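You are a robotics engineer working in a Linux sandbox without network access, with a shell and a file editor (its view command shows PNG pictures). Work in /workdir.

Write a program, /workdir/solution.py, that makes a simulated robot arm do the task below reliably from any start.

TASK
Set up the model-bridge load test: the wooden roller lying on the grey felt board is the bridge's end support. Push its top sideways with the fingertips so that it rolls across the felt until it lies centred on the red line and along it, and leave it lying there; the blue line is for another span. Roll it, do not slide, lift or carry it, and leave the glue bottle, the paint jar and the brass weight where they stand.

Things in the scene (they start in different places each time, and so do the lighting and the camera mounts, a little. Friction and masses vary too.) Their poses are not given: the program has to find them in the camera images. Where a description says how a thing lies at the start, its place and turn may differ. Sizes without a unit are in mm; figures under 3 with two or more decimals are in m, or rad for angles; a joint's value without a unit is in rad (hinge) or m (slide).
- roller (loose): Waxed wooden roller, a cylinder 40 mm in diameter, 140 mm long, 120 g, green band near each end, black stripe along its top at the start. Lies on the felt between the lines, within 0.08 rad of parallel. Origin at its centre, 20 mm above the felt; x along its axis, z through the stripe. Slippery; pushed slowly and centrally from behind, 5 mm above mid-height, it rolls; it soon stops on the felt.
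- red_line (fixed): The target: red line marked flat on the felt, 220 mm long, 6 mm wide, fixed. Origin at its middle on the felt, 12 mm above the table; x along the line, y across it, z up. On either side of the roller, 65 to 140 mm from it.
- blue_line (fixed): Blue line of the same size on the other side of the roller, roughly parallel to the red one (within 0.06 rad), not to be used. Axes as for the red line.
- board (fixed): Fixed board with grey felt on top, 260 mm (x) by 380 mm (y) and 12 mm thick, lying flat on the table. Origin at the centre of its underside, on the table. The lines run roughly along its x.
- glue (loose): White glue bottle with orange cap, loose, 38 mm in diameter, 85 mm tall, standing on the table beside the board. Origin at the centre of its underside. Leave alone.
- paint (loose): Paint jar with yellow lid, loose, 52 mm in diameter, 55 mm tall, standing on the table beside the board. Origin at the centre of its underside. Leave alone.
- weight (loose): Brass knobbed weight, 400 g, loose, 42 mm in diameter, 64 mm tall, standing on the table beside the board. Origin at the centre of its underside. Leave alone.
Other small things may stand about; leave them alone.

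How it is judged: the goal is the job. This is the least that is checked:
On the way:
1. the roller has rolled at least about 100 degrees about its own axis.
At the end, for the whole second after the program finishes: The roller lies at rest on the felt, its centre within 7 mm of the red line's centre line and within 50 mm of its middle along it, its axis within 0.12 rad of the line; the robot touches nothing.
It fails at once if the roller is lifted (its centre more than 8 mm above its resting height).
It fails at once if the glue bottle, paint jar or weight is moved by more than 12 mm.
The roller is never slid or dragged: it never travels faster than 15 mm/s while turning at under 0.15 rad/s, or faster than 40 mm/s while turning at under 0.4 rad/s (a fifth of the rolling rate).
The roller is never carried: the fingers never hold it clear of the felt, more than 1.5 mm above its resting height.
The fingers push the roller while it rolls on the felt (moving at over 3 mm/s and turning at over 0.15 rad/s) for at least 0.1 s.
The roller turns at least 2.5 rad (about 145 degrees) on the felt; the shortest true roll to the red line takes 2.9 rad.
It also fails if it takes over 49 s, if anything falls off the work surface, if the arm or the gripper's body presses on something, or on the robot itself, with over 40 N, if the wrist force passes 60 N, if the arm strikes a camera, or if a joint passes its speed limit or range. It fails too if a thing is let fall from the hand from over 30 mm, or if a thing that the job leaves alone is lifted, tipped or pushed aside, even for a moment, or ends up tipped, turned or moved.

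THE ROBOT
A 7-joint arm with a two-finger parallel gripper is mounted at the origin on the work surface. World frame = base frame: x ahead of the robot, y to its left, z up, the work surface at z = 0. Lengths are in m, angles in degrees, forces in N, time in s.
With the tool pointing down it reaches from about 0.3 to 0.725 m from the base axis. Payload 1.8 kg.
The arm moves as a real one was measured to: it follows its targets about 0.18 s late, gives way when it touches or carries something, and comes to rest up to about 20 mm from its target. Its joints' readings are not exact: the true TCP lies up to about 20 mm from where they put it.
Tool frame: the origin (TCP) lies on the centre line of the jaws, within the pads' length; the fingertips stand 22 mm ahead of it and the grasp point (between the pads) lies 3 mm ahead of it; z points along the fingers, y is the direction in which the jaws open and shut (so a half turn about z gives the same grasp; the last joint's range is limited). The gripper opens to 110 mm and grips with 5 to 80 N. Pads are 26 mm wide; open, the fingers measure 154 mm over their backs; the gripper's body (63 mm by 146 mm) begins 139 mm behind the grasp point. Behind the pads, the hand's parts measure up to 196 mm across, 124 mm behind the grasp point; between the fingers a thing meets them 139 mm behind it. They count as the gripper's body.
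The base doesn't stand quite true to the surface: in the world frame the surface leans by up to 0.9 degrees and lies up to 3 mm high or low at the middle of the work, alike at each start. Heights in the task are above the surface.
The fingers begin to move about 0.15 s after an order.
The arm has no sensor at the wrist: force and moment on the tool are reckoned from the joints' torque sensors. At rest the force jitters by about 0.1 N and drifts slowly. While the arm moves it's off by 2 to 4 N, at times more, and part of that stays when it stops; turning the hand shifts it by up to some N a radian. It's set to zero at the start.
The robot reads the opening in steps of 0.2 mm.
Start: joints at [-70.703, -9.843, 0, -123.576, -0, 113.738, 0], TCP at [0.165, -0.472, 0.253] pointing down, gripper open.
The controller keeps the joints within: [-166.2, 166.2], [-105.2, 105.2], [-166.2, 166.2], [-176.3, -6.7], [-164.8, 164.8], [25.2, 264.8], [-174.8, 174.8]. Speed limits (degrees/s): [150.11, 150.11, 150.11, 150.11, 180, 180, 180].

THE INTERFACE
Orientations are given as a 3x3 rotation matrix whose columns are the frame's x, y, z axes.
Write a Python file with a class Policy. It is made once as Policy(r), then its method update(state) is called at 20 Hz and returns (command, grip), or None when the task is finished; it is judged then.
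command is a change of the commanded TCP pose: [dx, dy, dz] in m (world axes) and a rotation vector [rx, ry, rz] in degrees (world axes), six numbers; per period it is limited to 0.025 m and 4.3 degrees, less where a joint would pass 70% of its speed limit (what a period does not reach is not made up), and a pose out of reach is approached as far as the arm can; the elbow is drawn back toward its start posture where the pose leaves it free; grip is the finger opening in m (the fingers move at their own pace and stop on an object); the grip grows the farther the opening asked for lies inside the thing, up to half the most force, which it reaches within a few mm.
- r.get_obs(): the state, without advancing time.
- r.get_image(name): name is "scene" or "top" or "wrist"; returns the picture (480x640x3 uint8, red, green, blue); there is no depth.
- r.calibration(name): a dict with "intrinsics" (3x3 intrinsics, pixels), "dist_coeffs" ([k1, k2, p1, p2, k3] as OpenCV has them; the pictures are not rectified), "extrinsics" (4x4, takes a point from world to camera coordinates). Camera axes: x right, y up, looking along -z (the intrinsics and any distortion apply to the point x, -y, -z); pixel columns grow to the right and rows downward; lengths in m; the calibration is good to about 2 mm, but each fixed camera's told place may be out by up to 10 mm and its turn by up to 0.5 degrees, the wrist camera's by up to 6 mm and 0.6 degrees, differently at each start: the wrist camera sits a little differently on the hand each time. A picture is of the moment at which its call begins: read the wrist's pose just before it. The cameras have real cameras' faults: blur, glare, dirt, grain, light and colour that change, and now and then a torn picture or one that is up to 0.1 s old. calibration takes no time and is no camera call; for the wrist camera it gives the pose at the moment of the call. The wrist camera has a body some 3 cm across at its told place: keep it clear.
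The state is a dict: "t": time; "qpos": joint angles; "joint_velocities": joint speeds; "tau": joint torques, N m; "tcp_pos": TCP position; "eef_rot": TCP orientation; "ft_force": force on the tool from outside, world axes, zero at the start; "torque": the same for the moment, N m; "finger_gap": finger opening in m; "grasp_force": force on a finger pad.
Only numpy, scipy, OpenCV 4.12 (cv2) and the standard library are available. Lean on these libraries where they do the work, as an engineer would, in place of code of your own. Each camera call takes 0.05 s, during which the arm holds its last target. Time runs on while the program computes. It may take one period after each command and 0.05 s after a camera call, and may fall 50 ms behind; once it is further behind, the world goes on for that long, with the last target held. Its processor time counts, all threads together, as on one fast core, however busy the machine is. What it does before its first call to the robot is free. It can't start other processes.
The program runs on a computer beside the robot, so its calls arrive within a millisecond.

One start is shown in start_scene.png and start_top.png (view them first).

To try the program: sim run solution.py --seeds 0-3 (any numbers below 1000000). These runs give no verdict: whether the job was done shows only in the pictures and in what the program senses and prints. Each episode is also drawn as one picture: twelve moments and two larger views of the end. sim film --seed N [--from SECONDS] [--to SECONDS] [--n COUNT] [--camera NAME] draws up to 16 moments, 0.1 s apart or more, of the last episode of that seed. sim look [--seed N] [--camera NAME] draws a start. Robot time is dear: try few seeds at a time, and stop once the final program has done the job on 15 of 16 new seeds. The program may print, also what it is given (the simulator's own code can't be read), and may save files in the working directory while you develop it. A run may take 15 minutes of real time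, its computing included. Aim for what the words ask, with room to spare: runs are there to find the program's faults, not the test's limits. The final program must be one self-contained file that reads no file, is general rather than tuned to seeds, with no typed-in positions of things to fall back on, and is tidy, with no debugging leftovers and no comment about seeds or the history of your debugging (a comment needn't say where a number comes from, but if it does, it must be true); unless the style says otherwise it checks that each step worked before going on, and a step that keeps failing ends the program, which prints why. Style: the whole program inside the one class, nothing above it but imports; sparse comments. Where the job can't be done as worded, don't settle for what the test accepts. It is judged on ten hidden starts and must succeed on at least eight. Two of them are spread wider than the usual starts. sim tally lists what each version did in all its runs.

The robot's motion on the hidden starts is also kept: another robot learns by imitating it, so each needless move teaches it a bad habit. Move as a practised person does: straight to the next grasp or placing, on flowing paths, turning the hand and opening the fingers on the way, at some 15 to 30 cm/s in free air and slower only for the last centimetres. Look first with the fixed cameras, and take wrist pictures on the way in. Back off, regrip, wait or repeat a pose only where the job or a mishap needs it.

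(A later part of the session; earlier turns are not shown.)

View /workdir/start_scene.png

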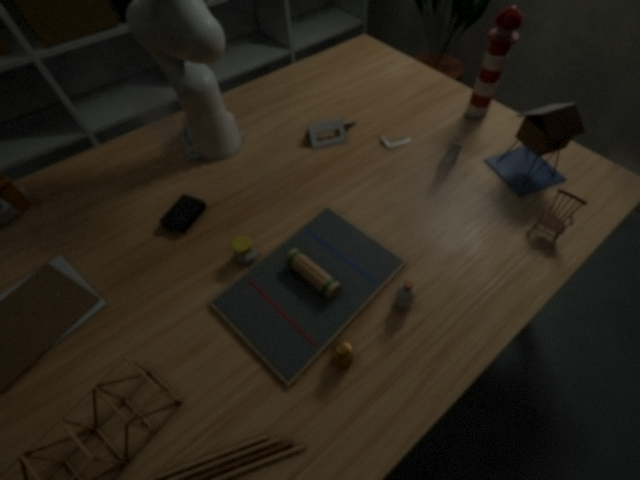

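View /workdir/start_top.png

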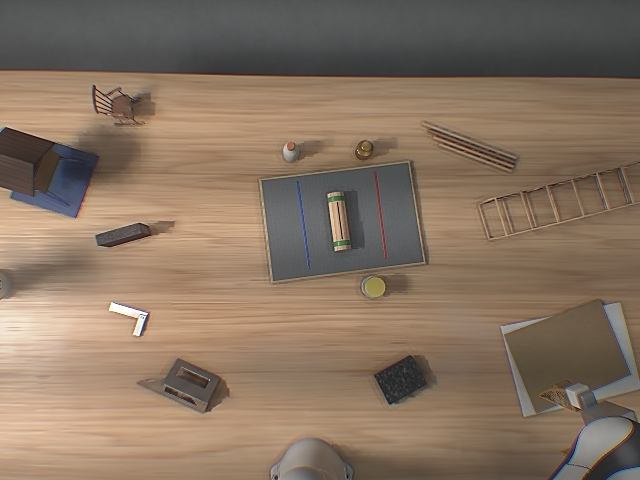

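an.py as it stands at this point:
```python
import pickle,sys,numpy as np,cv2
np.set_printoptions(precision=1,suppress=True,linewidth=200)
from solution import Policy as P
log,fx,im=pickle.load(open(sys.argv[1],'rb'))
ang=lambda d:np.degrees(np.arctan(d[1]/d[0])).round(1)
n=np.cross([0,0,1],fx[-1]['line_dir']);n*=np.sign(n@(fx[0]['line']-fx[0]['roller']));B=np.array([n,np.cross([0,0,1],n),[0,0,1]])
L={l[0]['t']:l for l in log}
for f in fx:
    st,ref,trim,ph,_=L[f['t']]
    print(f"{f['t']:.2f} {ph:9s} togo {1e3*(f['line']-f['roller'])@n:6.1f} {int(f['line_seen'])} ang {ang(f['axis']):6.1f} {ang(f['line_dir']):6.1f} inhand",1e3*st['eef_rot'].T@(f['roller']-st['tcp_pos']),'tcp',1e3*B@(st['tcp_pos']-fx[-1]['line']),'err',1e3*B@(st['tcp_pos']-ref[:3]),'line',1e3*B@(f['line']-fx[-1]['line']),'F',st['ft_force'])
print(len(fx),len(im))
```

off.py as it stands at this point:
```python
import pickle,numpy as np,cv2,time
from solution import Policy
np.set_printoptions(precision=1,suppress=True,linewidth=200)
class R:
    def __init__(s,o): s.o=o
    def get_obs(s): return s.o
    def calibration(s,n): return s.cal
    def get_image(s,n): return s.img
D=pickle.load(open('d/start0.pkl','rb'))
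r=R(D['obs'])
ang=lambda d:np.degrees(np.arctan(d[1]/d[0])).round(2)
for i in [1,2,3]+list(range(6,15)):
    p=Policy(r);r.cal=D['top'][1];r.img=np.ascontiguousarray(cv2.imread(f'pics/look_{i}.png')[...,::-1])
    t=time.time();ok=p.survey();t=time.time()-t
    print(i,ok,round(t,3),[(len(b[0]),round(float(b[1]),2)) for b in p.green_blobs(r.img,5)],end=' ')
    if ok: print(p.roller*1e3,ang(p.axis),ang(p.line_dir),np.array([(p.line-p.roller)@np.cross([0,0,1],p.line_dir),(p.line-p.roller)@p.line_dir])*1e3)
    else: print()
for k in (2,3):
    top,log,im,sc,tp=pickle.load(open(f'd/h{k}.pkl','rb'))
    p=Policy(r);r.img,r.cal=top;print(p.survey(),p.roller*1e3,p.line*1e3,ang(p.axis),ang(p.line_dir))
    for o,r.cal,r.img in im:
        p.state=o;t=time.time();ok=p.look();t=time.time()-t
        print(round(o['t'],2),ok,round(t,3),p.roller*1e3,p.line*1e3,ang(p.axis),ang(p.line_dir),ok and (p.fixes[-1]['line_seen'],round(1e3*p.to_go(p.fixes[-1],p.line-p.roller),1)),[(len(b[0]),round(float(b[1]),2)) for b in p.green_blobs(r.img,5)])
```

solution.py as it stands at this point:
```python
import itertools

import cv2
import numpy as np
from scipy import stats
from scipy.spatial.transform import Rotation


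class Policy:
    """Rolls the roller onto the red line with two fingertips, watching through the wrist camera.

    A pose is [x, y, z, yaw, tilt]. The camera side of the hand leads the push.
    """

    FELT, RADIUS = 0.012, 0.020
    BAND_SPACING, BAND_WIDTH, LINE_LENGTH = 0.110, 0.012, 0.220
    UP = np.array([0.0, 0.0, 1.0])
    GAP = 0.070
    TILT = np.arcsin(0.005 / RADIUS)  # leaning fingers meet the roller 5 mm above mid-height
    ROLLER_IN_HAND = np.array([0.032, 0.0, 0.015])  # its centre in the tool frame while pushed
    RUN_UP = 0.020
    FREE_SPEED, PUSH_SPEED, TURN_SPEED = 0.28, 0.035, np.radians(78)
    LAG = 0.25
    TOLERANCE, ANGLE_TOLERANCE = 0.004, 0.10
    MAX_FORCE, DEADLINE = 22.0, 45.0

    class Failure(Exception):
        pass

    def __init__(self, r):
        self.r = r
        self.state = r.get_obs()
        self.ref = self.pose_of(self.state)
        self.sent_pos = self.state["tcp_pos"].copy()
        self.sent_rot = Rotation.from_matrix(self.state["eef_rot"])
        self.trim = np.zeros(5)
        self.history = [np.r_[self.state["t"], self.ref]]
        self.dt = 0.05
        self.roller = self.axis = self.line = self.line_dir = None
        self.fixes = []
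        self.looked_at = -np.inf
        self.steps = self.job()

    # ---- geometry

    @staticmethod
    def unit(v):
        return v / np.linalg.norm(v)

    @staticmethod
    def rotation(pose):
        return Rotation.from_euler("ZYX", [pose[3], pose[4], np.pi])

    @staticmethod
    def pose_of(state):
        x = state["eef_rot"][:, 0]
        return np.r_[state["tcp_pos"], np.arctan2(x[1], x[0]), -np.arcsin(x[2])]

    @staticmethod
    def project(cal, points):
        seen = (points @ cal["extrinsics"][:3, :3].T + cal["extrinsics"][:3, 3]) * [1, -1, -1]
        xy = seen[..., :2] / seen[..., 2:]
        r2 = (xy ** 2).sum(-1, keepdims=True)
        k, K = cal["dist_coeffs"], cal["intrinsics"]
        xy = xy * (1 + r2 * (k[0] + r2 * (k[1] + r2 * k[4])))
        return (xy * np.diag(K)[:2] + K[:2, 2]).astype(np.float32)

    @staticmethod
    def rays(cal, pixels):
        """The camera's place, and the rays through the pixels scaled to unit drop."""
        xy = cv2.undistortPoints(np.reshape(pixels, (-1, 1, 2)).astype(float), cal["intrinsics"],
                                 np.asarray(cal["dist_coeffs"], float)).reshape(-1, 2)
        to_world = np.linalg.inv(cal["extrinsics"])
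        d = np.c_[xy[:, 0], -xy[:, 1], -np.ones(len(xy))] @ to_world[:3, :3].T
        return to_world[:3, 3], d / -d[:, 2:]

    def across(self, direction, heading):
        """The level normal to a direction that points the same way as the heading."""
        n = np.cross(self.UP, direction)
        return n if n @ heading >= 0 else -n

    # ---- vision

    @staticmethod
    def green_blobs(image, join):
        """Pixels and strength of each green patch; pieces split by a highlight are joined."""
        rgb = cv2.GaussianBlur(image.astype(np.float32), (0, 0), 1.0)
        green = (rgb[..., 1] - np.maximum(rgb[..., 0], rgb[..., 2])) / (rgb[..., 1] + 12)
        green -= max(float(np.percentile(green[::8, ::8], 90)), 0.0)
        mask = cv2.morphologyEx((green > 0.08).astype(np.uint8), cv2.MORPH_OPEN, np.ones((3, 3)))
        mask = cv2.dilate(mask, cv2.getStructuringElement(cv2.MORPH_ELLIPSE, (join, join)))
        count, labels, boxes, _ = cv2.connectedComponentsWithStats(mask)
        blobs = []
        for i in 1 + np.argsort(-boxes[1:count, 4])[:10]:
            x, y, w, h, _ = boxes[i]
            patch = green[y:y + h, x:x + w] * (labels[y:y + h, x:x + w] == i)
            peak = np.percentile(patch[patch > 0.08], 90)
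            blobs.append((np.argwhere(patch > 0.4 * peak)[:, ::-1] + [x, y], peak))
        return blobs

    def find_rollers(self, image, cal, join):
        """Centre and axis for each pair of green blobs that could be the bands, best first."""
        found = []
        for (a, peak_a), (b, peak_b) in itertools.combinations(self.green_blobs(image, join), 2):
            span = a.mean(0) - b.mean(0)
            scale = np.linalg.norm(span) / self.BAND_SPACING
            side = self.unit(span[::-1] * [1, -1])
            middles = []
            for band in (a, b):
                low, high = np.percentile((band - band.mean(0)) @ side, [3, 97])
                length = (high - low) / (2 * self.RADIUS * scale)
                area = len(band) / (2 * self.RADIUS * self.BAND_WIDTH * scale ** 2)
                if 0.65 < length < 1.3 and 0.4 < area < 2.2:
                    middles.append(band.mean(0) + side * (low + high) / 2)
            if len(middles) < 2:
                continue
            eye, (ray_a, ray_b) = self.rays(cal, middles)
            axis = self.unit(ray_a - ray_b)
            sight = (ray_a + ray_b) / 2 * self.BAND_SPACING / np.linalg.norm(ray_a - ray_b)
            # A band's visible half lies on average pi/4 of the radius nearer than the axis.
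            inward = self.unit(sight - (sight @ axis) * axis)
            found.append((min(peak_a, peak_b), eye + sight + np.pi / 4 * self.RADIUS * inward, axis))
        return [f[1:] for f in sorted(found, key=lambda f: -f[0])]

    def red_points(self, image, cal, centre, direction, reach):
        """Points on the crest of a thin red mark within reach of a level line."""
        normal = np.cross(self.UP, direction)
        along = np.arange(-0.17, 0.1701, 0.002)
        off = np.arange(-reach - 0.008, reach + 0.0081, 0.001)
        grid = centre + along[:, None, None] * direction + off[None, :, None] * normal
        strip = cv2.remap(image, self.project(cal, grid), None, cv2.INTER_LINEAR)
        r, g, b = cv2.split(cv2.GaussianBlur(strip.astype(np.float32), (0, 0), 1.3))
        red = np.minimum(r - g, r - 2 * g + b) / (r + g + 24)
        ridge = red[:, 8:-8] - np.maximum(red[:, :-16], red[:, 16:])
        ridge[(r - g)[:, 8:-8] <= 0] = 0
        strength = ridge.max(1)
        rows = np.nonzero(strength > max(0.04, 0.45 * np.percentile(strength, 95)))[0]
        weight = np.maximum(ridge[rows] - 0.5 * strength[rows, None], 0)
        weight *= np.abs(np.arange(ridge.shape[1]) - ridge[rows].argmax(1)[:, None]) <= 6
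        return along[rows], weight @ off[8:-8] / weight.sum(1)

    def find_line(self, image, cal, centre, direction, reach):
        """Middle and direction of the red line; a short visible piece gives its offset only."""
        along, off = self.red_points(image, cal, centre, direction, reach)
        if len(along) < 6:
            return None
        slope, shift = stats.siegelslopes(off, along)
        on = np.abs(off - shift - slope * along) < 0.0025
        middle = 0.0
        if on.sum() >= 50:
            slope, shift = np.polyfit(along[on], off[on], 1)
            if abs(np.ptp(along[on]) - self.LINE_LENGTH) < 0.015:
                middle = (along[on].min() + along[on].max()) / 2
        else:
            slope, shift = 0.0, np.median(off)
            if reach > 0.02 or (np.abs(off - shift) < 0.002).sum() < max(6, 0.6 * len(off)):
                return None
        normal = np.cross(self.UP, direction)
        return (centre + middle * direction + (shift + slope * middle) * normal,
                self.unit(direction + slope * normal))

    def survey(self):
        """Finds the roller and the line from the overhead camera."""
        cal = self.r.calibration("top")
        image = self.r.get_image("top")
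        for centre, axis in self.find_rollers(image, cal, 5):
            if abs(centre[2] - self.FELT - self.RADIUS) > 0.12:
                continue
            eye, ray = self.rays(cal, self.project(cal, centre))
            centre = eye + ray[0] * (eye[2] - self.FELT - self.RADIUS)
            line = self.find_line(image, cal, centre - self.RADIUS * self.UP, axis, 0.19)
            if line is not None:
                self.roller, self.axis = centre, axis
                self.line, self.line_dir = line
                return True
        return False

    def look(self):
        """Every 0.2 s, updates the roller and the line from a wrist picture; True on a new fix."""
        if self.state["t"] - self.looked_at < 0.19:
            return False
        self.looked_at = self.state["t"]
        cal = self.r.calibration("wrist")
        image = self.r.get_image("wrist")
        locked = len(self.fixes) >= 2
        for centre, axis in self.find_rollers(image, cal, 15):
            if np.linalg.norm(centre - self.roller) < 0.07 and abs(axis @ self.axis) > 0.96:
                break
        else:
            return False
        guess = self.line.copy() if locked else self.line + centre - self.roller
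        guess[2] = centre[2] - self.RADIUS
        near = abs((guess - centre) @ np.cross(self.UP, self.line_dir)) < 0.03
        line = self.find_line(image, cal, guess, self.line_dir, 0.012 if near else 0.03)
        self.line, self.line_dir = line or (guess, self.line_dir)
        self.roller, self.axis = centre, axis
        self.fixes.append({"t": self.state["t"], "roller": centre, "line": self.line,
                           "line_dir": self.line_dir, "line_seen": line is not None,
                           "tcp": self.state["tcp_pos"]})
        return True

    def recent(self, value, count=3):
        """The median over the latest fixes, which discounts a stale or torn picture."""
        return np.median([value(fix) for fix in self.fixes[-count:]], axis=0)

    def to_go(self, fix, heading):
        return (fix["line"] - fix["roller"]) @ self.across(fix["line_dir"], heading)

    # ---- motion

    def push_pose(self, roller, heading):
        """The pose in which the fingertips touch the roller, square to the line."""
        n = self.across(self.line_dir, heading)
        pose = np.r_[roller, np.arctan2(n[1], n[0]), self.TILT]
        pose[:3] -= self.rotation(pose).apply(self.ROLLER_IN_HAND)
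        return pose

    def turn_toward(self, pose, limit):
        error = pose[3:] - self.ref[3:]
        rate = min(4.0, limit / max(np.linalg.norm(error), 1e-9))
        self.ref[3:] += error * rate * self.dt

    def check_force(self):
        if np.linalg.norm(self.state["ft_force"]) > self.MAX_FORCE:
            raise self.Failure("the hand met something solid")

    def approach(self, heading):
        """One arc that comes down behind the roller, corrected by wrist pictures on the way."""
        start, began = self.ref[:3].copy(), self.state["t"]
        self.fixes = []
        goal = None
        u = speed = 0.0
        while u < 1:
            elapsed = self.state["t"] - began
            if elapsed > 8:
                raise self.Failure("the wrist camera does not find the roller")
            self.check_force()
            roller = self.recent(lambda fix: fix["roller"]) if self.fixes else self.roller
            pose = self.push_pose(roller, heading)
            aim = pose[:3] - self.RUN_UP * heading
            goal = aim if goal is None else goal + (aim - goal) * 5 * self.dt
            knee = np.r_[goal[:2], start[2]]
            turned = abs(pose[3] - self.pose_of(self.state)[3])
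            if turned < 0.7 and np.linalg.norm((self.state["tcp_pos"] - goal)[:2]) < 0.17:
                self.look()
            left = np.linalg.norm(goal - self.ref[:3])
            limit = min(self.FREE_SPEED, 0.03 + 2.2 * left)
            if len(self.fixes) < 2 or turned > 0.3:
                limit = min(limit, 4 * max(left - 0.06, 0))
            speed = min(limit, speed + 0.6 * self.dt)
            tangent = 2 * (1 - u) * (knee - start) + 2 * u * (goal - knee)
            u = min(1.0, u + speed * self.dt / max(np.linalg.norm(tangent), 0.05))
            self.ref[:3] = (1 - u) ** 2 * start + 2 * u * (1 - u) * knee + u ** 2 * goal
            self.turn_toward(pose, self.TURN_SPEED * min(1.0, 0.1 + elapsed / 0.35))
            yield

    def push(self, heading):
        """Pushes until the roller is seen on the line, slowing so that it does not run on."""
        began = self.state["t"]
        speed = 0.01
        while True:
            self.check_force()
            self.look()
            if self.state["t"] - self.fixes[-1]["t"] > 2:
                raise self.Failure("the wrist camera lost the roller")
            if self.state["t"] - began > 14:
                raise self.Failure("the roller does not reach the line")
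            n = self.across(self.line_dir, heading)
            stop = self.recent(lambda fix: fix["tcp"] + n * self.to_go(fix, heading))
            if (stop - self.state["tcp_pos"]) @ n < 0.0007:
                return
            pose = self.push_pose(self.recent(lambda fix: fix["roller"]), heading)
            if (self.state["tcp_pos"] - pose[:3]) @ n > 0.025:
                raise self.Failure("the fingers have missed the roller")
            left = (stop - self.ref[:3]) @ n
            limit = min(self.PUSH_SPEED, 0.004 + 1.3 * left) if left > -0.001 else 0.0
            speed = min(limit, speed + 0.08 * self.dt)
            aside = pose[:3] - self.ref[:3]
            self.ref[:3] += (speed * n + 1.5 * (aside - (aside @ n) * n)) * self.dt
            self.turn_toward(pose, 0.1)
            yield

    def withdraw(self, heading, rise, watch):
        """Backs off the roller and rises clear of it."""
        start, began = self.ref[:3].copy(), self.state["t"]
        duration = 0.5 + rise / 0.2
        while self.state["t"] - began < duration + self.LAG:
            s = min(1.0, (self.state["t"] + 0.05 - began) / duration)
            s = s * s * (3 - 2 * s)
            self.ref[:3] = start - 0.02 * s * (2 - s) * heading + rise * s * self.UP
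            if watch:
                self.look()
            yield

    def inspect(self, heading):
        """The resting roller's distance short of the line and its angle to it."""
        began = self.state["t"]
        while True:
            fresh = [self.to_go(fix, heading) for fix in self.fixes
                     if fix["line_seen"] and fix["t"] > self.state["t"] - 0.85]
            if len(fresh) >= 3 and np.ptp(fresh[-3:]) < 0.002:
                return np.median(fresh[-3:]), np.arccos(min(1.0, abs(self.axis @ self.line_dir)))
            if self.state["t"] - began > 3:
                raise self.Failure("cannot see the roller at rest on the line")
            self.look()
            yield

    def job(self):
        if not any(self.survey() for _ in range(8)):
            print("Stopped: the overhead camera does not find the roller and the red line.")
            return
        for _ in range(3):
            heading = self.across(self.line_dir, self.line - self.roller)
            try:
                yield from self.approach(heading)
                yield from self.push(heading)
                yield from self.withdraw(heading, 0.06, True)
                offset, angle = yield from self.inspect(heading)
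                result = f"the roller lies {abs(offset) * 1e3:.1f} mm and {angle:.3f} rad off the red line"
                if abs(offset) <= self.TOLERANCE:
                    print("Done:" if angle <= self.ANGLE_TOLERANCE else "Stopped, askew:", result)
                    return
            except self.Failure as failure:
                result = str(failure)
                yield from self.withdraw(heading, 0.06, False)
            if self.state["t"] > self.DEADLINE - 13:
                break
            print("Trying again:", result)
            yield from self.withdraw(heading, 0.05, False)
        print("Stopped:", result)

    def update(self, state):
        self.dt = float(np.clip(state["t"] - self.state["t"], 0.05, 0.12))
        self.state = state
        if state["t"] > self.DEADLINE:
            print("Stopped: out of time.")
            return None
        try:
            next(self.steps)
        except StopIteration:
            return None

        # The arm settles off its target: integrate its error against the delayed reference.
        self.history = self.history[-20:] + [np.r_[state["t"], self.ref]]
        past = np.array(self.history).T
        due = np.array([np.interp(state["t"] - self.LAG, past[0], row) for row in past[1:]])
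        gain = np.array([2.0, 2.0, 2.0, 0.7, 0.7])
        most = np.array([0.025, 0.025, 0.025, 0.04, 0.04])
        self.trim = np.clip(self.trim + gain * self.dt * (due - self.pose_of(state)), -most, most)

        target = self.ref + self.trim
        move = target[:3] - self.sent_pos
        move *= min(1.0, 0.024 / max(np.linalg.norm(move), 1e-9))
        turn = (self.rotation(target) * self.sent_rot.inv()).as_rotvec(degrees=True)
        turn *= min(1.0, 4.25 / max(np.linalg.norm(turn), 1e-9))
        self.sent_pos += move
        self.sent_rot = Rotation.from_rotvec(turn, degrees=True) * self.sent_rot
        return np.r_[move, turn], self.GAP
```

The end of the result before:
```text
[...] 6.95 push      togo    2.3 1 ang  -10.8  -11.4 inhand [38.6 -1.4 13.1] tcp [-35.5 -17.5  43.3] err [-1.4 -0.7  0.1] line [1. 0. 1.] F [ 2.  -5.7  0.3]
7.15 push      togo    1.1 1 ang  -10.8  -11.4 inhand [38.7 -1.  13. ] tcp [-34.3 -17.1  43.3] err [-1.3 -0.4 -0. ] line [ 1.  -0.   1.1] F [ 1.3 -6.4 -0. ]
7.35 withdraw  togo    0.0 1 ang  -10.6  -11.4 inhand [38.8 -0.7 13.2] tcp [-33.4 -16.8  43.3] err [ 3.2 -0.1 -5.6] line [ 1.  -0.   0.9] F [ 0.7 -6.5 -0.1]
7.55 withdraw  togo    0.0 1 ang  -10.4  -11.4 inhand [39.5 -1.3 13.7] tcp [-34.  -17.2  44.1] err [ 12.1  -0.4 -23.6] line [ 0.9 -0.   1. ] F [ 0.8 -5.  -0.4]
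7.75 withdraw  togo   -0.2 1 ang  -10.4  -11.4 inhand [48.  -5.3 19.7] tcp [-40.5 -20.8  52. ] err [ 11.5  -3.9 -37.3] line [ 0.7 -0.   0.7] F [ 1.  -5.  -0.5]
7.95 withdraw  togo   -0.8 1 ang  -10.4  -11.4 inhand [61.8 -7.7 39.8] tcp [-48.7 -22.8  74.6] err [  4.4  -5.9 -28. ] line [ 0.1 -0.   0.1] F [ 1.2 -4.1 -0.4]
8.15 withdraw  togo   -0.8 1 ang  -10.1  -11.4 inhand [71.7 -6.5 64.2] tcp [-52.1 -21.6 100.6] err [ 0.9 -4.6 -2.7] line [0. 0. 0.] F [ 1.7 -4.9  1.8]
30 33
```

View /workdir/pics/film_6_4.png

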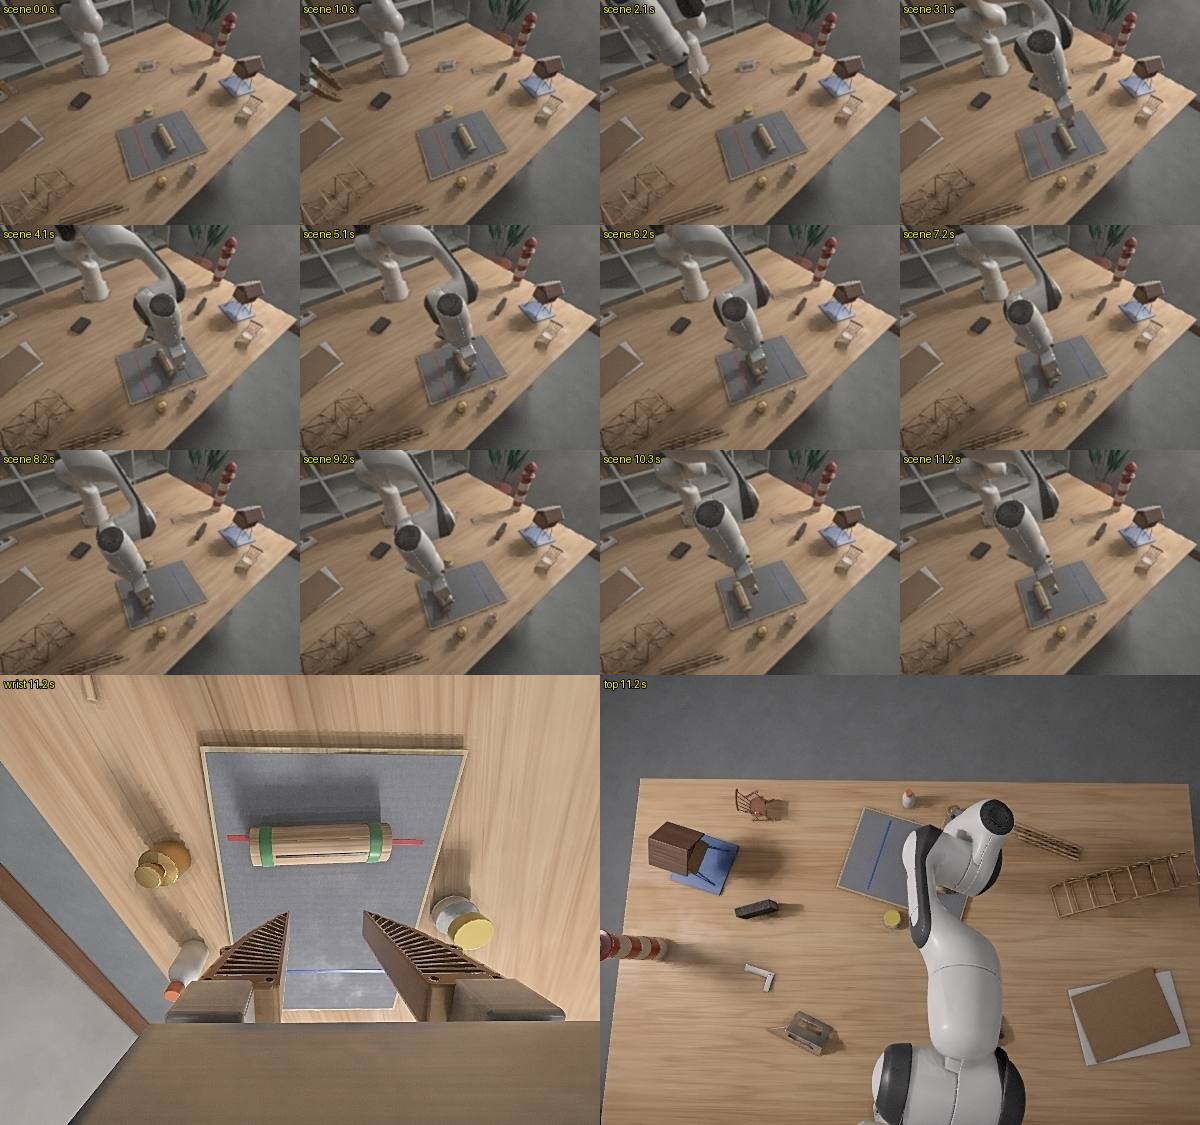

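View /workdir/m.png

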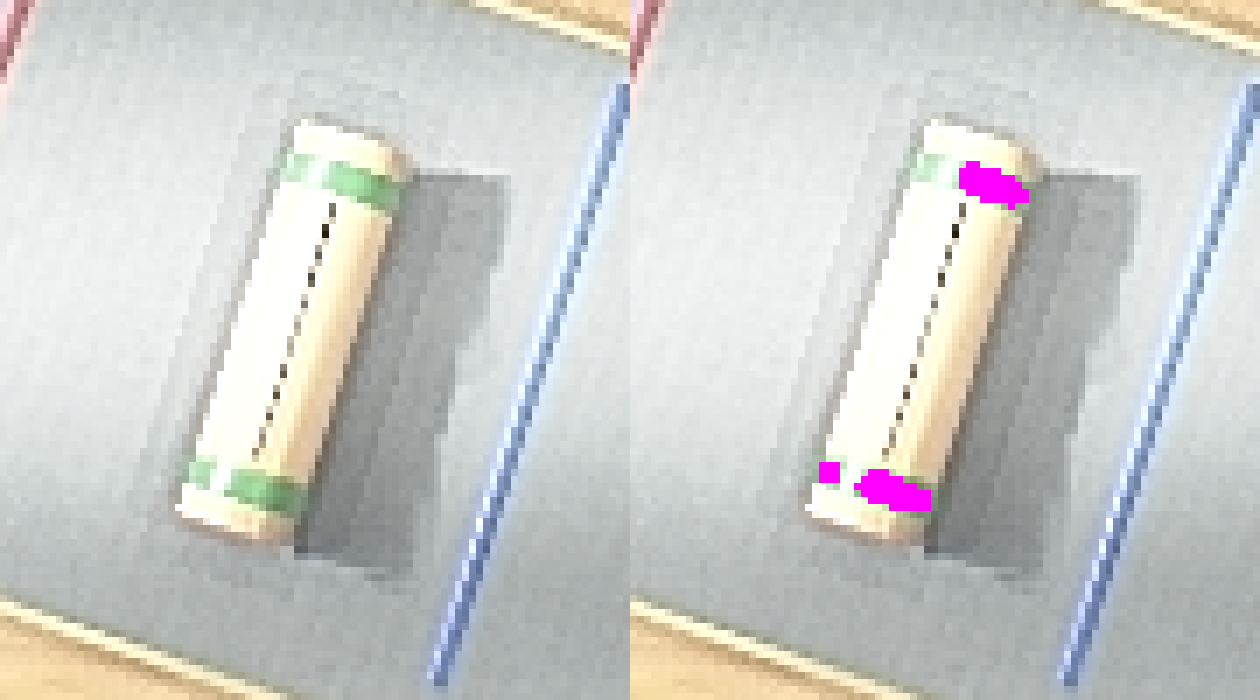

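```bash
cd /workdir; python3 - <<'E'
s=open('solution.py').read()
def rep(a,b):
    global s
    assert s.count(a)==1,a
    s=s.replace(a,b)
rep("self.find_rollers(image, cal, 5)","self.find_rollers(image, cal, 11)")
rep("0.65 < length < 1.3 and 0.4 < area","0.55 < length < 1.3 and 0.3 < area")
rep("(green > 0.08)","(green > 0.06)");rep("patch > 0.08","patch > 0.06")
rep("[0.032, 0.0, 0.015]","[0.034, 0.0, 0.016]")
rep("FREE_SPEED, PUSH_SPEED, TURN_SPEED = 0.28, 0.035, np.radians(78)","FREE_SPEED, PUSH_SPEED, TOUCH_SPEED, TURN_SPEED = 0.28, 0.040, 0.015, np.radians(78)")
rep('''        speed = 0.01
''','''        speed = self.TOUCH_SPEED
        distance = self.recent(lambda fix: self.to_go(fix, heading))
''')
rep('''            limit = min(self.PUSH_SPEED, 0.004 + 1.3 * left) if left > -0.001 else 0.0
''','''            limit = min(self.PUSH_SPEED, 0.005 + 1.7 * left) if left > -0.001 else 0.0
            if self.to_go(self.fixes[-1], heading) > distance - 0.0015:
                gap = (pose[:3] - self.ref[:3]) @ n
                limit = min(limit, self.TOUCH_SPEED + 2 * max(gap - 0.005, 0))
''')
rep('''        gain = np.array([2.0, 2.0, 2.0, 0.7, 0.7])
        most = np.array([0.025, 0.025, 0.025, 0.04, 0.04])
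        self.trim = np.clip(self.trim + gain * self.dt * (due - self.pose_of(state)), -most, most)

        target = self.ref + self.trim
''','''        most = np.array([0.025, 0.025, 0.025, 0.04, 0.04])
        error = np.clip(due - self.pose_of(state), -most, most)
        speed = np.linalg.norm(self.ref[:3] - due[:3]) / self.LAG
        gain = np.array([2.0, 2.0, 2.0, 0.7, 0.7]) / (1 + (speed / 0.08) ** 2)
        self.trim = np.clip(self.trim + gain * self.dt * error, -most, most)

        target = self.ref + self.trim + 0.5 * error
''')
rep("The arm settles off its target: integrate its error against the delayed reference.","The arm settles off its target: PI control on its error from the delayed reference.")
open('solution.py','w').write(s)
E
for s in $(seq 100 139); do sim look --seed $s --camera top; done | tail -1
cat > off2.py <<'E'
exec(open('off.py').read().split('for i in [1')[0])
import glob
T=[]
for i in [1,2,3]+list(range(6,55)):
    p=Policy(r);r.cal=D['top'][1];r.img=np.ascontiguousarray(cv2.imread(f'pics/look_{i}.png')[...,::-1])
    ok=p.survey()
    print(i,ok,[(len(b[0]),round(float(b[1]),2)) for b in p.green_blobs(r.img,11)],end=' ')
    J=r.img[...,::-1].copy()
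    if ok:
        print(p.roller*1e3,ang(p.axis),round(ang(p.line_dir)-ang(p.axis),1),np.array([(p.line-p.roller)@np.cross([0,0,1],p.line_dir),(p.line-p.roller)@p.line_dir])*1e3)
        for q in (p.roller,p.line+.11*p.line_dir,p.line-.11*p.line_dir): cv2.circle(J,tuple(int(round(v)) for v in p.project(r.cal,q)),4,(255,0,255),1)
    else: print()
    T.append(J[90:340,195:435])
cv2.imwrite('m.png',np.vstack([np.hstack(T[i:i+8]) for i in range(12,52,8)]))
E
python3 off2.py
```

View /workdir/m.png

```text
picture: /workdir/pics/look_54.png
1 True [(77, 0.29), (69, 0.26)] [597.3 152.8  32. ] 18.0 1.4 [110.5   7.8]
2 True [(65, 0.27), (61, 0.27)] [602.2  69.6  32. ] -13.74 -4.4 [93.   6.8]
3 True [(54, 0.24), (69, 0.22)] [606.   66.9  32. ] 2.03 -0.8 [128.1  -3.8]
6 True [(74, 0.32), (68, 0.32), (16, 0.12)] [552.6 104.6  32. ] -7.2 2.0 [-95.4   8.8]
7 True [(81, 0.28), (80, 0.31)] [447.1  -9.7  32. ] -9.11 -1.7 [105.9  -3.2]
8 True [(67, 0.26), (70, 0.27)] [502.7  20.8  32. ] 9.31 1.1 [86.8 14.7]
9 True [(82, 0.27), (67, 0.26)] [573.8  76.   32. ] 11.89 2.8 [-98.    5.3]
10 True [(67, 0.29), (65, 0.28)] [702.5  12.3  32. ] -16.96 3.0 [98.5 10.1]
11 True [(56, 0.2), (51, 0.2)] [448.6  29.6  32. ] -17.47 -1.4 [-130.5   -1.8]
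12 True [(82, 0.3), (72, 0.29)] [612.7  22.1  32. ] -12.21 -1.8 [ 86.7 -12.7]
13 True [(74, 0.25), (63, 0.24), (48, 0.08), (23, 0.08)] [595.4  95.2  32. ] -7.99 -2.0 [98.  -9.5]
14 True [(85, 0.28), (79, 0.28)] [721.2  61.9  32. ] 12.67 2.2 [-110.     1.9]
15 True [(86, 0.32), (83, 0.32)] [526.3  85.   32. ] -13.72 -1.0 [-103.4   -7.2]
16 True [(64, 0.26), (62, 0.26)] [703.   60.8  32. ] 3.24 -0.3 [-132.3   20.7]
17 True [(68, 0.27), (75, 0.27)] [667.6  15.6  32. ] -4.0 -2.0 [-127.6    2.4]
18 True [(69, 0.25), (59, 0.2)] [537.  -32.6  32. ] 14.41 2.0 [-94.6   7.7]
19 True [(72, 0.28), (72, 0.29)] [561.2  -6.8  32. ] -15.36 0.6 [-125.4    9.6]
20 True [(69, 0.24), (64, 0.25)] [596.9  77.3  32. ] -0.92 1.2 [106.1  -7.9]
21 True [(69, 0.28), (65, 0.28)] [ 507.5 -116.    32. ] 1.38 -1.8 [-96.6 -14.1]
22 True [(78, 0.29), (76, 0.29)] [488.1 -74.3  32. ] 8.95 2.8 [99.9 -7.2]
23 True [(69, 0.23), (66, 0.22)] [518.8 -38.4  32. ] -7.51 1.9 [-122.     7.9]
24 True [(63, 0.26), (56, 0.24)] [570.   69.8  32. ] -4.24 -2.8 [-83. -11.]
25 True [(78, 0.26), (61, 0.25)] [468.5  77.1  32. ] 0.87 0.9 [117.5  -4.1]
26 True [(63, 0.24), (61, 0.22)] [ 467.2 -128.9   32. ] 6.48 2.9 [90.5  9.6]
27 True [(70, 0.28), (71, 0.28)] [553.3 -27.1  32. ] -21.6 1.5 [-83.3  12.8]
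28 True [(64, 0.24), (65, 0.23)] [608.5 -36.9  32. ] 7.02 -3.0 [87.8 -7.5]
29 True [(76, 0.32), (76, 0.32)] [481.3 -63.8  32. ] 9.58 -1.6 [116.5  13.7]
30 True [(79, 0.25), (82, 0.25)] [499.5  71.3  32. ] 15.24 -1.2 [-105.5   10.2]
31 True [(72, 0.23), (72, 0.22), (157, 0.07)] [650.6  70.9  32. ] 23.24 -3.1 [86.6 14.3]
32 True [(80, 0.3), (83, 0.3)] [695.6  46.   32. ] -3.99 -1.1 [-117.6  -15.7]
33 True [(85, 0.22), (77, 0.27)] [570.7 148.4  32. ] -9.15 1.6 [90.  -0.4]
34 True [(78, 0.31), (76, 0.31)] [624.2  66.6  32. ] -15.64 0.8 [-83.5   2.9]
35 True [(73, 0.28), (65, 0.15), (55, 0.08)] [484.2 -74.7  32. ] 6.21 0.9 [100.4  14.6]
36 True [(80, 0.28), (76, 0.28)] [ 554.5 -109.2   32. ] 6.19 -1.9 [132.5  -0.4]
37 True [(66, 0.26), (67, 0.26), (16, 0.09)] [553.6 -61.3  32. ] -11.37 0.3 [88.2 11.5]
38 True [(78, 0.28), (73, 0.26), (24, 0.11)] [501.8  48.2  32. ] -8.97 -3.8 [ 97.5 -11.5]
39 True [(78, 0.29), (67, 0.27)] [639.   42.2  32. ] 11.9 -0.6 [-109.5  -11.9]
40 True [(55, 0.18), (55, 0.16)] [654.   32.1  32. ] -11.88 2.4 [109.2  13.6]
41 True [(86, 0.28), (82, 0.27)] [450.8 111.4  32. ] 18.11 4.2 [101.1   2.5]
42 True [(67, 0.23), (61, 0.2)] [543.6  55.2  32. ] 17.39 0.4 [-94.   -2.6]
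43 True [(90, 0.29), (87, 0.31)] [478.8  91.   32. ] 0.47 -1.7 [-122.5    3.6]
44 True [(82, 0.24), (83, 0.24)] [ 490.8 -140.2   32. ] 19.29 -2.5 [-130.6    3.7]
45 True [(82, 0.29), (77, 0.27)] [478.8 -79.   32. ] -4.3 0.5 [80.9 13.7]
46 True [(61, 0.24), (59, 0.27)] [617.4  73.3  32. ] -10.85 -2.6 [116.6   9.7]
47 True [(81, 0.28), (83, 0.31)] [531.4  38.8  32. ] 19.59 -0.6 [104.3  -9.2]
48 True [(74, 0.25), (71, 0.28)] [461.   45.8  32. ] 5.57 0.0 [87.8  4. ]
49 True [(81, 0.27), (76, 0.27), (42, 0.1), (44, 0.1)] [478.3  -2.2  32. ] 12.07 1.1 [-101.6   -5.9]
50 True [(70, 0.29), (67, 0.27)] [656.8 -68.4  32. ] 23.79 -3.0 [-102.1   15.4]
51 True [(83, 0.28), (83, 0.29)] [580.3 -11.3  32. ] -2.48 -2.8 [96.5 -0.7]
52 True [(70, 0.31), (67, 0.27)] [577.9  68.   32. ] 7.81 -1.4 [-114.    -0.2]
53 True [(80, 0.28), (76, 0.27)] [570.9 160.2  32. ] 18.22 -0.0 [99.  -3.1]
54 True [(59, 0.25), (62, 0.24)] [678.6 -72.4  32. ] -17.01 -2.0 [81.  10.2]
```

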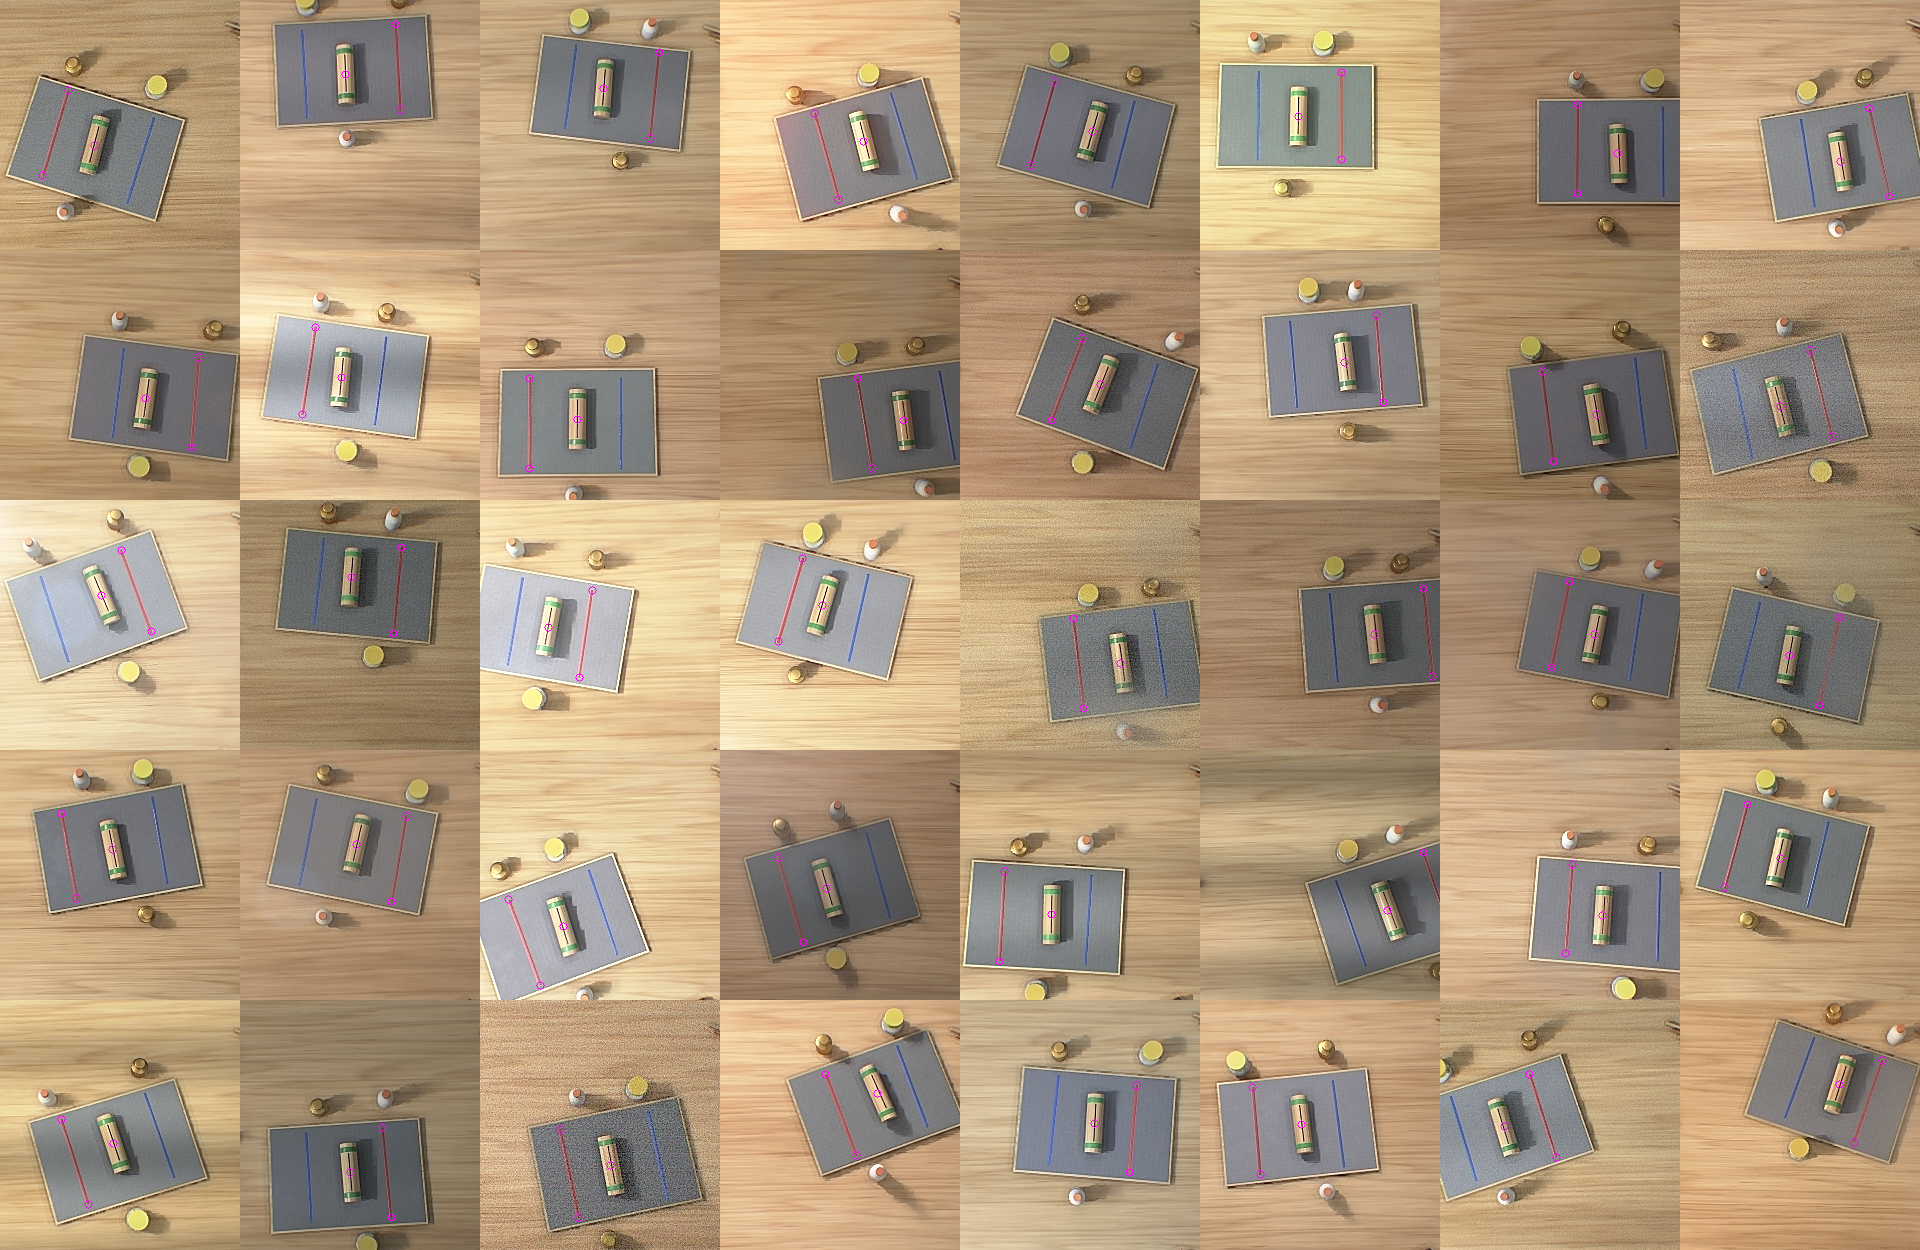

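```bash
cd /workdir; cat > sm.py <<'E'
import pickle,sys,numpy as np,cv2
np.set_printoptions(precision=1,suppress=True,linewidth=220)
T=[]
for fn in sys.argv[1:]:
    log,fx,im=pickle.load(open(fn,'rb'))
    n=np.cross([0,0,1],fx[-1]['line_dir']);n*=np.sign(n@(fx[0]['line']-fx[0]['roller']))
    L={l[0]['t']:l for l in log}
    ph=[L[f['t']][3] for f in fx]
    ih=np.array([1e3*L[f['t']][0]['eef_rot'].T@(f['roller']-f['tcp']) for f in fx]);tg=np.array([1e3*(f['line']-f['roller'])@n for f in fx])
    P=np.array([p=='push' for p in ph]); C=P&(tg<np.median(tg[:5])-2)
    t=np.array([l[0]['t'] for l in log]);p=np.array([l[0]['tcp_pos'] for l in log]);v=np.gradient(p,t,axis=0)
    tc=fx[int(np.argmax(C))]['t']
    an=lambda f:np.arcsin(np.cross(f['axis'],f['line_dir'])[2]*np.sign(f['axis']@f['line_dir']))
    print(fn,'T %.1f'%t[-1],'fix %d/%d'%(len(fx),len(im)-2),'app',ph.count('approach'),'noline',sum(not f['line_seen'] for f in fx),'d0 %.0f'%tg[2],'inhand',ih[C].min(0),ih[C].max(0),'zmin %.1f'%ih[P,2].min(),'gap0 %.0f'%(ih[P,0][0]-np.median(ih[C,0])),'vtouch %.0f'%(1e3*(v@n)[(t>tc-.35)&(t<tc-.05)].max()),'vmax %.0f'%(1e3*np.linalg.norm(v,axis=1).max()),'end',tg[-4:],'along %.0f'%(1e3*(fx[-1]['line']-fx[-1]['roller'])@fx[-1]['line_dir']),'ang %.3f %.3f'%(an(fx[3]),an(fx[-1])))
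    W=[i for i in im if i[0]=='wrist']
    k=[int(np.argmin([abs(w[1]['t']-x) for w in W])) for x in (tc,tc+1.0)]
    row=[W[j][3][90:300,170:500,::-1] for j in k+[-6,-1]]
    T.append(np.hstack(row))
cv2.imwrite('m.png',np.vstack(T))
E
cat solution.py wrap.txt > dev.py; for s in 11 14 135 129; do sim run dev.py --seeds $s; done; python3 sm.py d/r00[6-9].pkl; python3 an.py d/r007.pkl | cut -c1-140
```

View /workdir/m.png

```text
seed 11: ran (10.95 s)
  peaks (forces smoothed over 0.04 s; joint_speed as a share of its limit): {'wrist_N': 1.65, 'joint_speed': 0.25}
  printed:
    Done: the roller lies 1.2 mm and 0.047 rad off the red line
    /workdir/d/r006.pkl
seed 11 drawn, picture: /workdir/pics/film_7_11.png
1 run
seed 14: ran (11.0 s)
  peaks (forces smoothed over 0.04 s; joint_speed as a share of its limit): {'wrist_N': 1.58, 'joint_speed': 0.31}
  printed:
    Done: the roller lies 0.8 mm and 0.039 rad off the red line
    /workdir/d/r007.pkl
seed 14 drawn, picture: /workdir/pics/film_8_14.png
1 run
seed 135: ran (10.65 s)
  peaks (forces smoothed over 0.04 s; joint_speed as a share of its limit): {'wrist_N': 1.57, 'joint_speed': 0.27}
  printed:
    Done: the roller lies 0.6 mm and 0.025 rad off the red line
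    /workdir/d/r008.pkl
seed 135 drawn, picture: /workdir/pics/film_9_135.png
1 run
seed 129: ran (10.65 s)
  peaks (forces smoothed over 0.04 s; joint_speed as a share of its limit): {'wrist_N': 1.73, 'joint_speed': 0.22}
  printed:
    Done: the roller lies 2.0 mm and 0.017 rad off the red line
    /workdir/d/r009.pkl
seed 129 drawn, picture: /workdir/pics/film_10_129.png
1 run
d/r006.pkl T 9.6 fix 40/40 app 7 noline 5 d0 130 inhand [29.2 -3.3 16.3] [29.8 -1.7 17.1] zmin 11.4 gap0 26 vtouch 16 vmax 307 end [-1.  -1.  -1.4 -1.2] along -7 ang -0.024 -0.047
d/r007.pkl T 9.7 fix 36/36 app 6 noline 1 d0 108 inhand [32.2 -4.1 15.6] [33.3  1.  16.4] zmin 8.6 gap0 24 vtouch 21 vmax 306 end [ 0.  -0.3 -0.9 -0.8] along 7 ang 0.047 0.039
d/r008.pkl T 9.3 fix 36/36 app 6 noline 0 d0 103 inhand [32.9 -1.9 15.3] [33.7  0.3 16.6] zmin 10.1 gap0 20 vtouch 25 vmax 305 end [ 0.  -0.6 -0.9 -0.6] along 8 ang -0.041 -0.025
d/r009.pkl T 9.3 fix 39/39 app 7 noline 0 d0 126 inhand [33.1 -0.5 14.4] [34.6  1.2 16.2] zmin 10.5 gap0 21 vtouch 22 vmax 299 end [-0.6  2.   1.8  2. ] along -1 ang -0.045 -0.017
2.45 approach  togo  108.1 0 ang   13.9   15.5 inhand [159.4 130.7 116.8] tcp [-202.9  153.1  174.2] err [-23.6  63.5  24.3] line [-1.   2.5
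2.65 approach  togo  108.5 1 ang   12.2   15.1 inhand [111.5 111.9 110.7] tcp [-180.7  114.1  157.1] err [-7.6 72.1 29.1] line [-2.2 -1.   2
2.85 approach  togo  108.4 1 ang   12.2   14.8 inhand [ 88.1  72.2 101.2] tcp [-169.5   68.8  140.5] err [-4.5 55.9 39.6] line [-2.  -2.   0
3.05 approach  togo  108.3 1 ang   12.1   14.7 inhand [73.3 30.3 75.9] tcp [-163.4   26.6  110.4] err [-2.4 26.5 33.1] line [-1.6 -0.  -0.6]
3.25 approach  togo  108.5 1 ang   11.8   14.8 inhand [60.4 14.7 43.3] tcp [-158.7   10.2   75.7] err [ 0.9 14.4 16. ] line [-1.2 -0.  -0.6]
3.45 approach  togo  108.3 1 ang   11.8   14.8 inhand [56.  7. 27.] tcp [-157.6    2.7   59.1] err [ 1.3  7.2 11.6] line [-1.1 -0.  -0.5] F 
3.65 push      togo  108.1 1 ang   11.7   14.8 inhand [57.   3.1 18.9] tcp [-159.8   -1.    52. ] err [-3.1  3.   8.4] line [-1.  -0.  -0.3]
3.85 push      togo  108.3 1 ang   11.7   14.9 inhand [55.8  1.9 10.2] tcp [-160.3   -1.9   43.8] err [-10.2   1.7   0.2] line [-0.5 -0.  -0
4.05 push      togo  108.7 1 ang   11.7   14.8 inhand [50.1  0.9  8.6] tcp [-153.9   -2.9   40.5] err [-8.9  0.4 -3.1] line [ 1.2  0.  -0.2]
4.25 push      togo  108.9 1 ang   11.8   14.8 inhand [40.2 -1.3 10.4] tcp [-145.4   -4.6   39.9] err [-3.9 -1.5 -3.8] line [-0.1  1.   0. ]
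4.45 push      togo  108.8 1 ang   11.6   14.7 inhand [36.6 -2.  10.8] tcp [-141.7   -5.2   39.6] err [-3.2 -2.3 -4.2] line [-0.2  1.   0.2]
4.65 push      togo  108.7 1 ang   11.8   14.7 inhand [36.3 -2.3 12.4] tcp [-141.    -5.4   41.2] err [-5.5 -2.7 -2.6] line [-0.2  1.   0.2]
4.85 push      togo  108.9 1 ang   11.7   14.7 inhand [33.6 -3.5 15.4] tcp [-137.7   -6.5   43.3] err [-5.3 -3.9 -0.6] line [-0.2  1.   0.1]
5.05 push      togo  105.5 1 ang   11.7   14.7 inhand [33.3 -4.1 16.3] tcp [-133.8   -7.3   44.1] err [-4.5 -4.8  0.1] line [-0.1  1.   0.1]
5.25 push      togo  102.7 1 ang   11.8   14.7 inhand [33.3 -3.3 15.6] tcp [-131.1   -6.6   43.7] err [-7.8 -4.2 -0.4] line [-0.1  1.   0.3]
5.45 push      togo   98.7 1 ang   11.8   14.6 inhand [33.2 -1.7 15.6] tcp [-126.9   -5.2   43.6] err [-11.6  -2.8  -0.5] line [0.  1.  0.2]
5.65 push      togo   90.7 1 ang   11.8   14.5 inhand [33.1 -0.7 16.4] tcp [-118.3   -4.5   44.4] err [-11.   -2.    0.3] line [0.3 1.  0.3]
5.85 push      togo   80.8 1 ang   11.8   14.5 inhand [33.1  0.1 16.2] tcp [-108.5   -4.1   44.4] err [-9.2 -1.6  0.2] line [0.3 1.  0.4] F 
6.05 push      togo   73.5 1 ang   11.9   14.5 inhand [32.9  0.9 15.6] tcp [-101.1   -3.5   43.9] err [-9.8 -0.8 -0.3] line [0.3 1.  0.5] F 
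6.25 push      togo   66.8 1 ang   11.8   14.4 inhand [32.8  0.9 15.9] tcp [-94.3  -3.7  44.1] err [-11.   -0.8  -0.1] line [0.3 0.  0.4] F 
6.45 push      togo   58.5 1 ang   11.9   14.4 inhand [32.7  0.6 16.3] tcp [-85.6  -4.2  44.5] err [-10.3  -1.1   0.1] line [0.4 0.  0.4] F 
6.65 push      togo   49.5 1 ang   11.9   14.3 inhand [32.7  0.9 16. ] tcp [-76.7  -4.1  44.2] err [-9.4 -0.8 -0.1] line [0.4 0.  0.5] F [0.
6.85 push      togo   42.1 1 ang   11.9   14.2 inhand [32.6  1.  16. ] tcp [-69.2  -4.2  44.1] err [-9.9 -0.7 -0.3] line [0.5 0.  0.4] F [ 0
7.05 push      togo   34.8 1 ang   11.9   14.1 inhand [32.5  0.6 16.2] tcp [-61.7  -4.8  44.3] err [-10.4  -0.9  -0.1] line [0.5 0.  0.5] F 
7.25 push      togo   26.4 1 ang   11.8   14.1 inhand [32.4  0.4 16.3] tcp [-53.2  -5.2  44.4] err [-9.7 -1.1 -0.1] line [0.5 1.  0.4] F [ 0
7.45 push      togo   18.2 1 ang   12.0   13.9 inhand [32.3  0.4 15.8] tcp [-44.8  -5.4  44.1] err [-7.3 -1.  -0.3] line [0.7 0.  0.7] F [ 0
7.65 push      togo   12.5 1 ang   11.5   14.3 inhand [32.2  0.4 15.7] tcp [-38.2  -5.6  44. ] err [-4.9 -0.9 -0.4] line [ 1.5 -0.   0.8] F 
7.85 push      togo    8.0 1 ang   11.8   14.3 inhand [32.3  0.2 16.1] tcp [-34.1  -5.8  44.2] err [-3.8 -0.9 -0.3] line [1.1 0.  0.6] F [ 0
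8.05 push      togo    5.3 1 ang   11.8   14.3 inhand [32.3  0.4 16.1] tcp [-31.3  -5.7  44.5] err [-3.2 -0.6 -0.1] line [ 1.2 -0.   0.8] F 
8.25 push      togo    2.7 1 ang   11.7   14.3 inhand [32.4  0.7 16.4] tcp [-28.8  -5.6  44.6] err [-2.2 -0.3  0. ] line [ 1.1 -0.   0.6] F 
8.45 push      togo    0.7 1 ang   11.7   14.3 inhand [32.4  0.7 16.4] tcp [-26.8  -5.6  44.6] err [-1.2 -0.1  0. ] line [ 1.2 -0.   0.6] F 
8.65 withdraw  togo   -0.2 1 ang   11.7   14.3 inhand [32.4  0.8 16.4] tcp [-25.9  -5.6  44.7] err [ 3.2  0.  -5.5] line [ 1.2 -0.   0.6] F 
8.85 withdraw  togo    0.0 1 ang   11.7   14.3 inhand [32.9  0.6 16.8] tcp [-26.7  -5.9  46.1] err [ 11.8  -0.1 -22.9] line [ 1.  -0.   1.5]
9.05 withdraw  togo   -0.3 1 ang   12.1   14.3 inhand [43.8 -3.7 27.4] tcp [-34.2  -9.2  58.4] err [ 10.2  -3.2 -32.2] line [ 0.9 -0.   0.7]
9.25 withdraw  togo   -0.9 1 ang   11.9   14.3 inhand [58.9 -2.8 49.2] tcp [-43.   -7.7  83.2] err [  2.5  -1.8 -20.7] line [ 0.3 -0.   0.5]
9.45 withdraw  togo   -0.8 1 ang   12.0   14.3 inhand [66.2 -0.5 70.8] tcp [-45.2  -5.4 105.3] err [0.4 0.5 0.7] line [0. 0. 0.] F [1.4 1.1 
36 38
```

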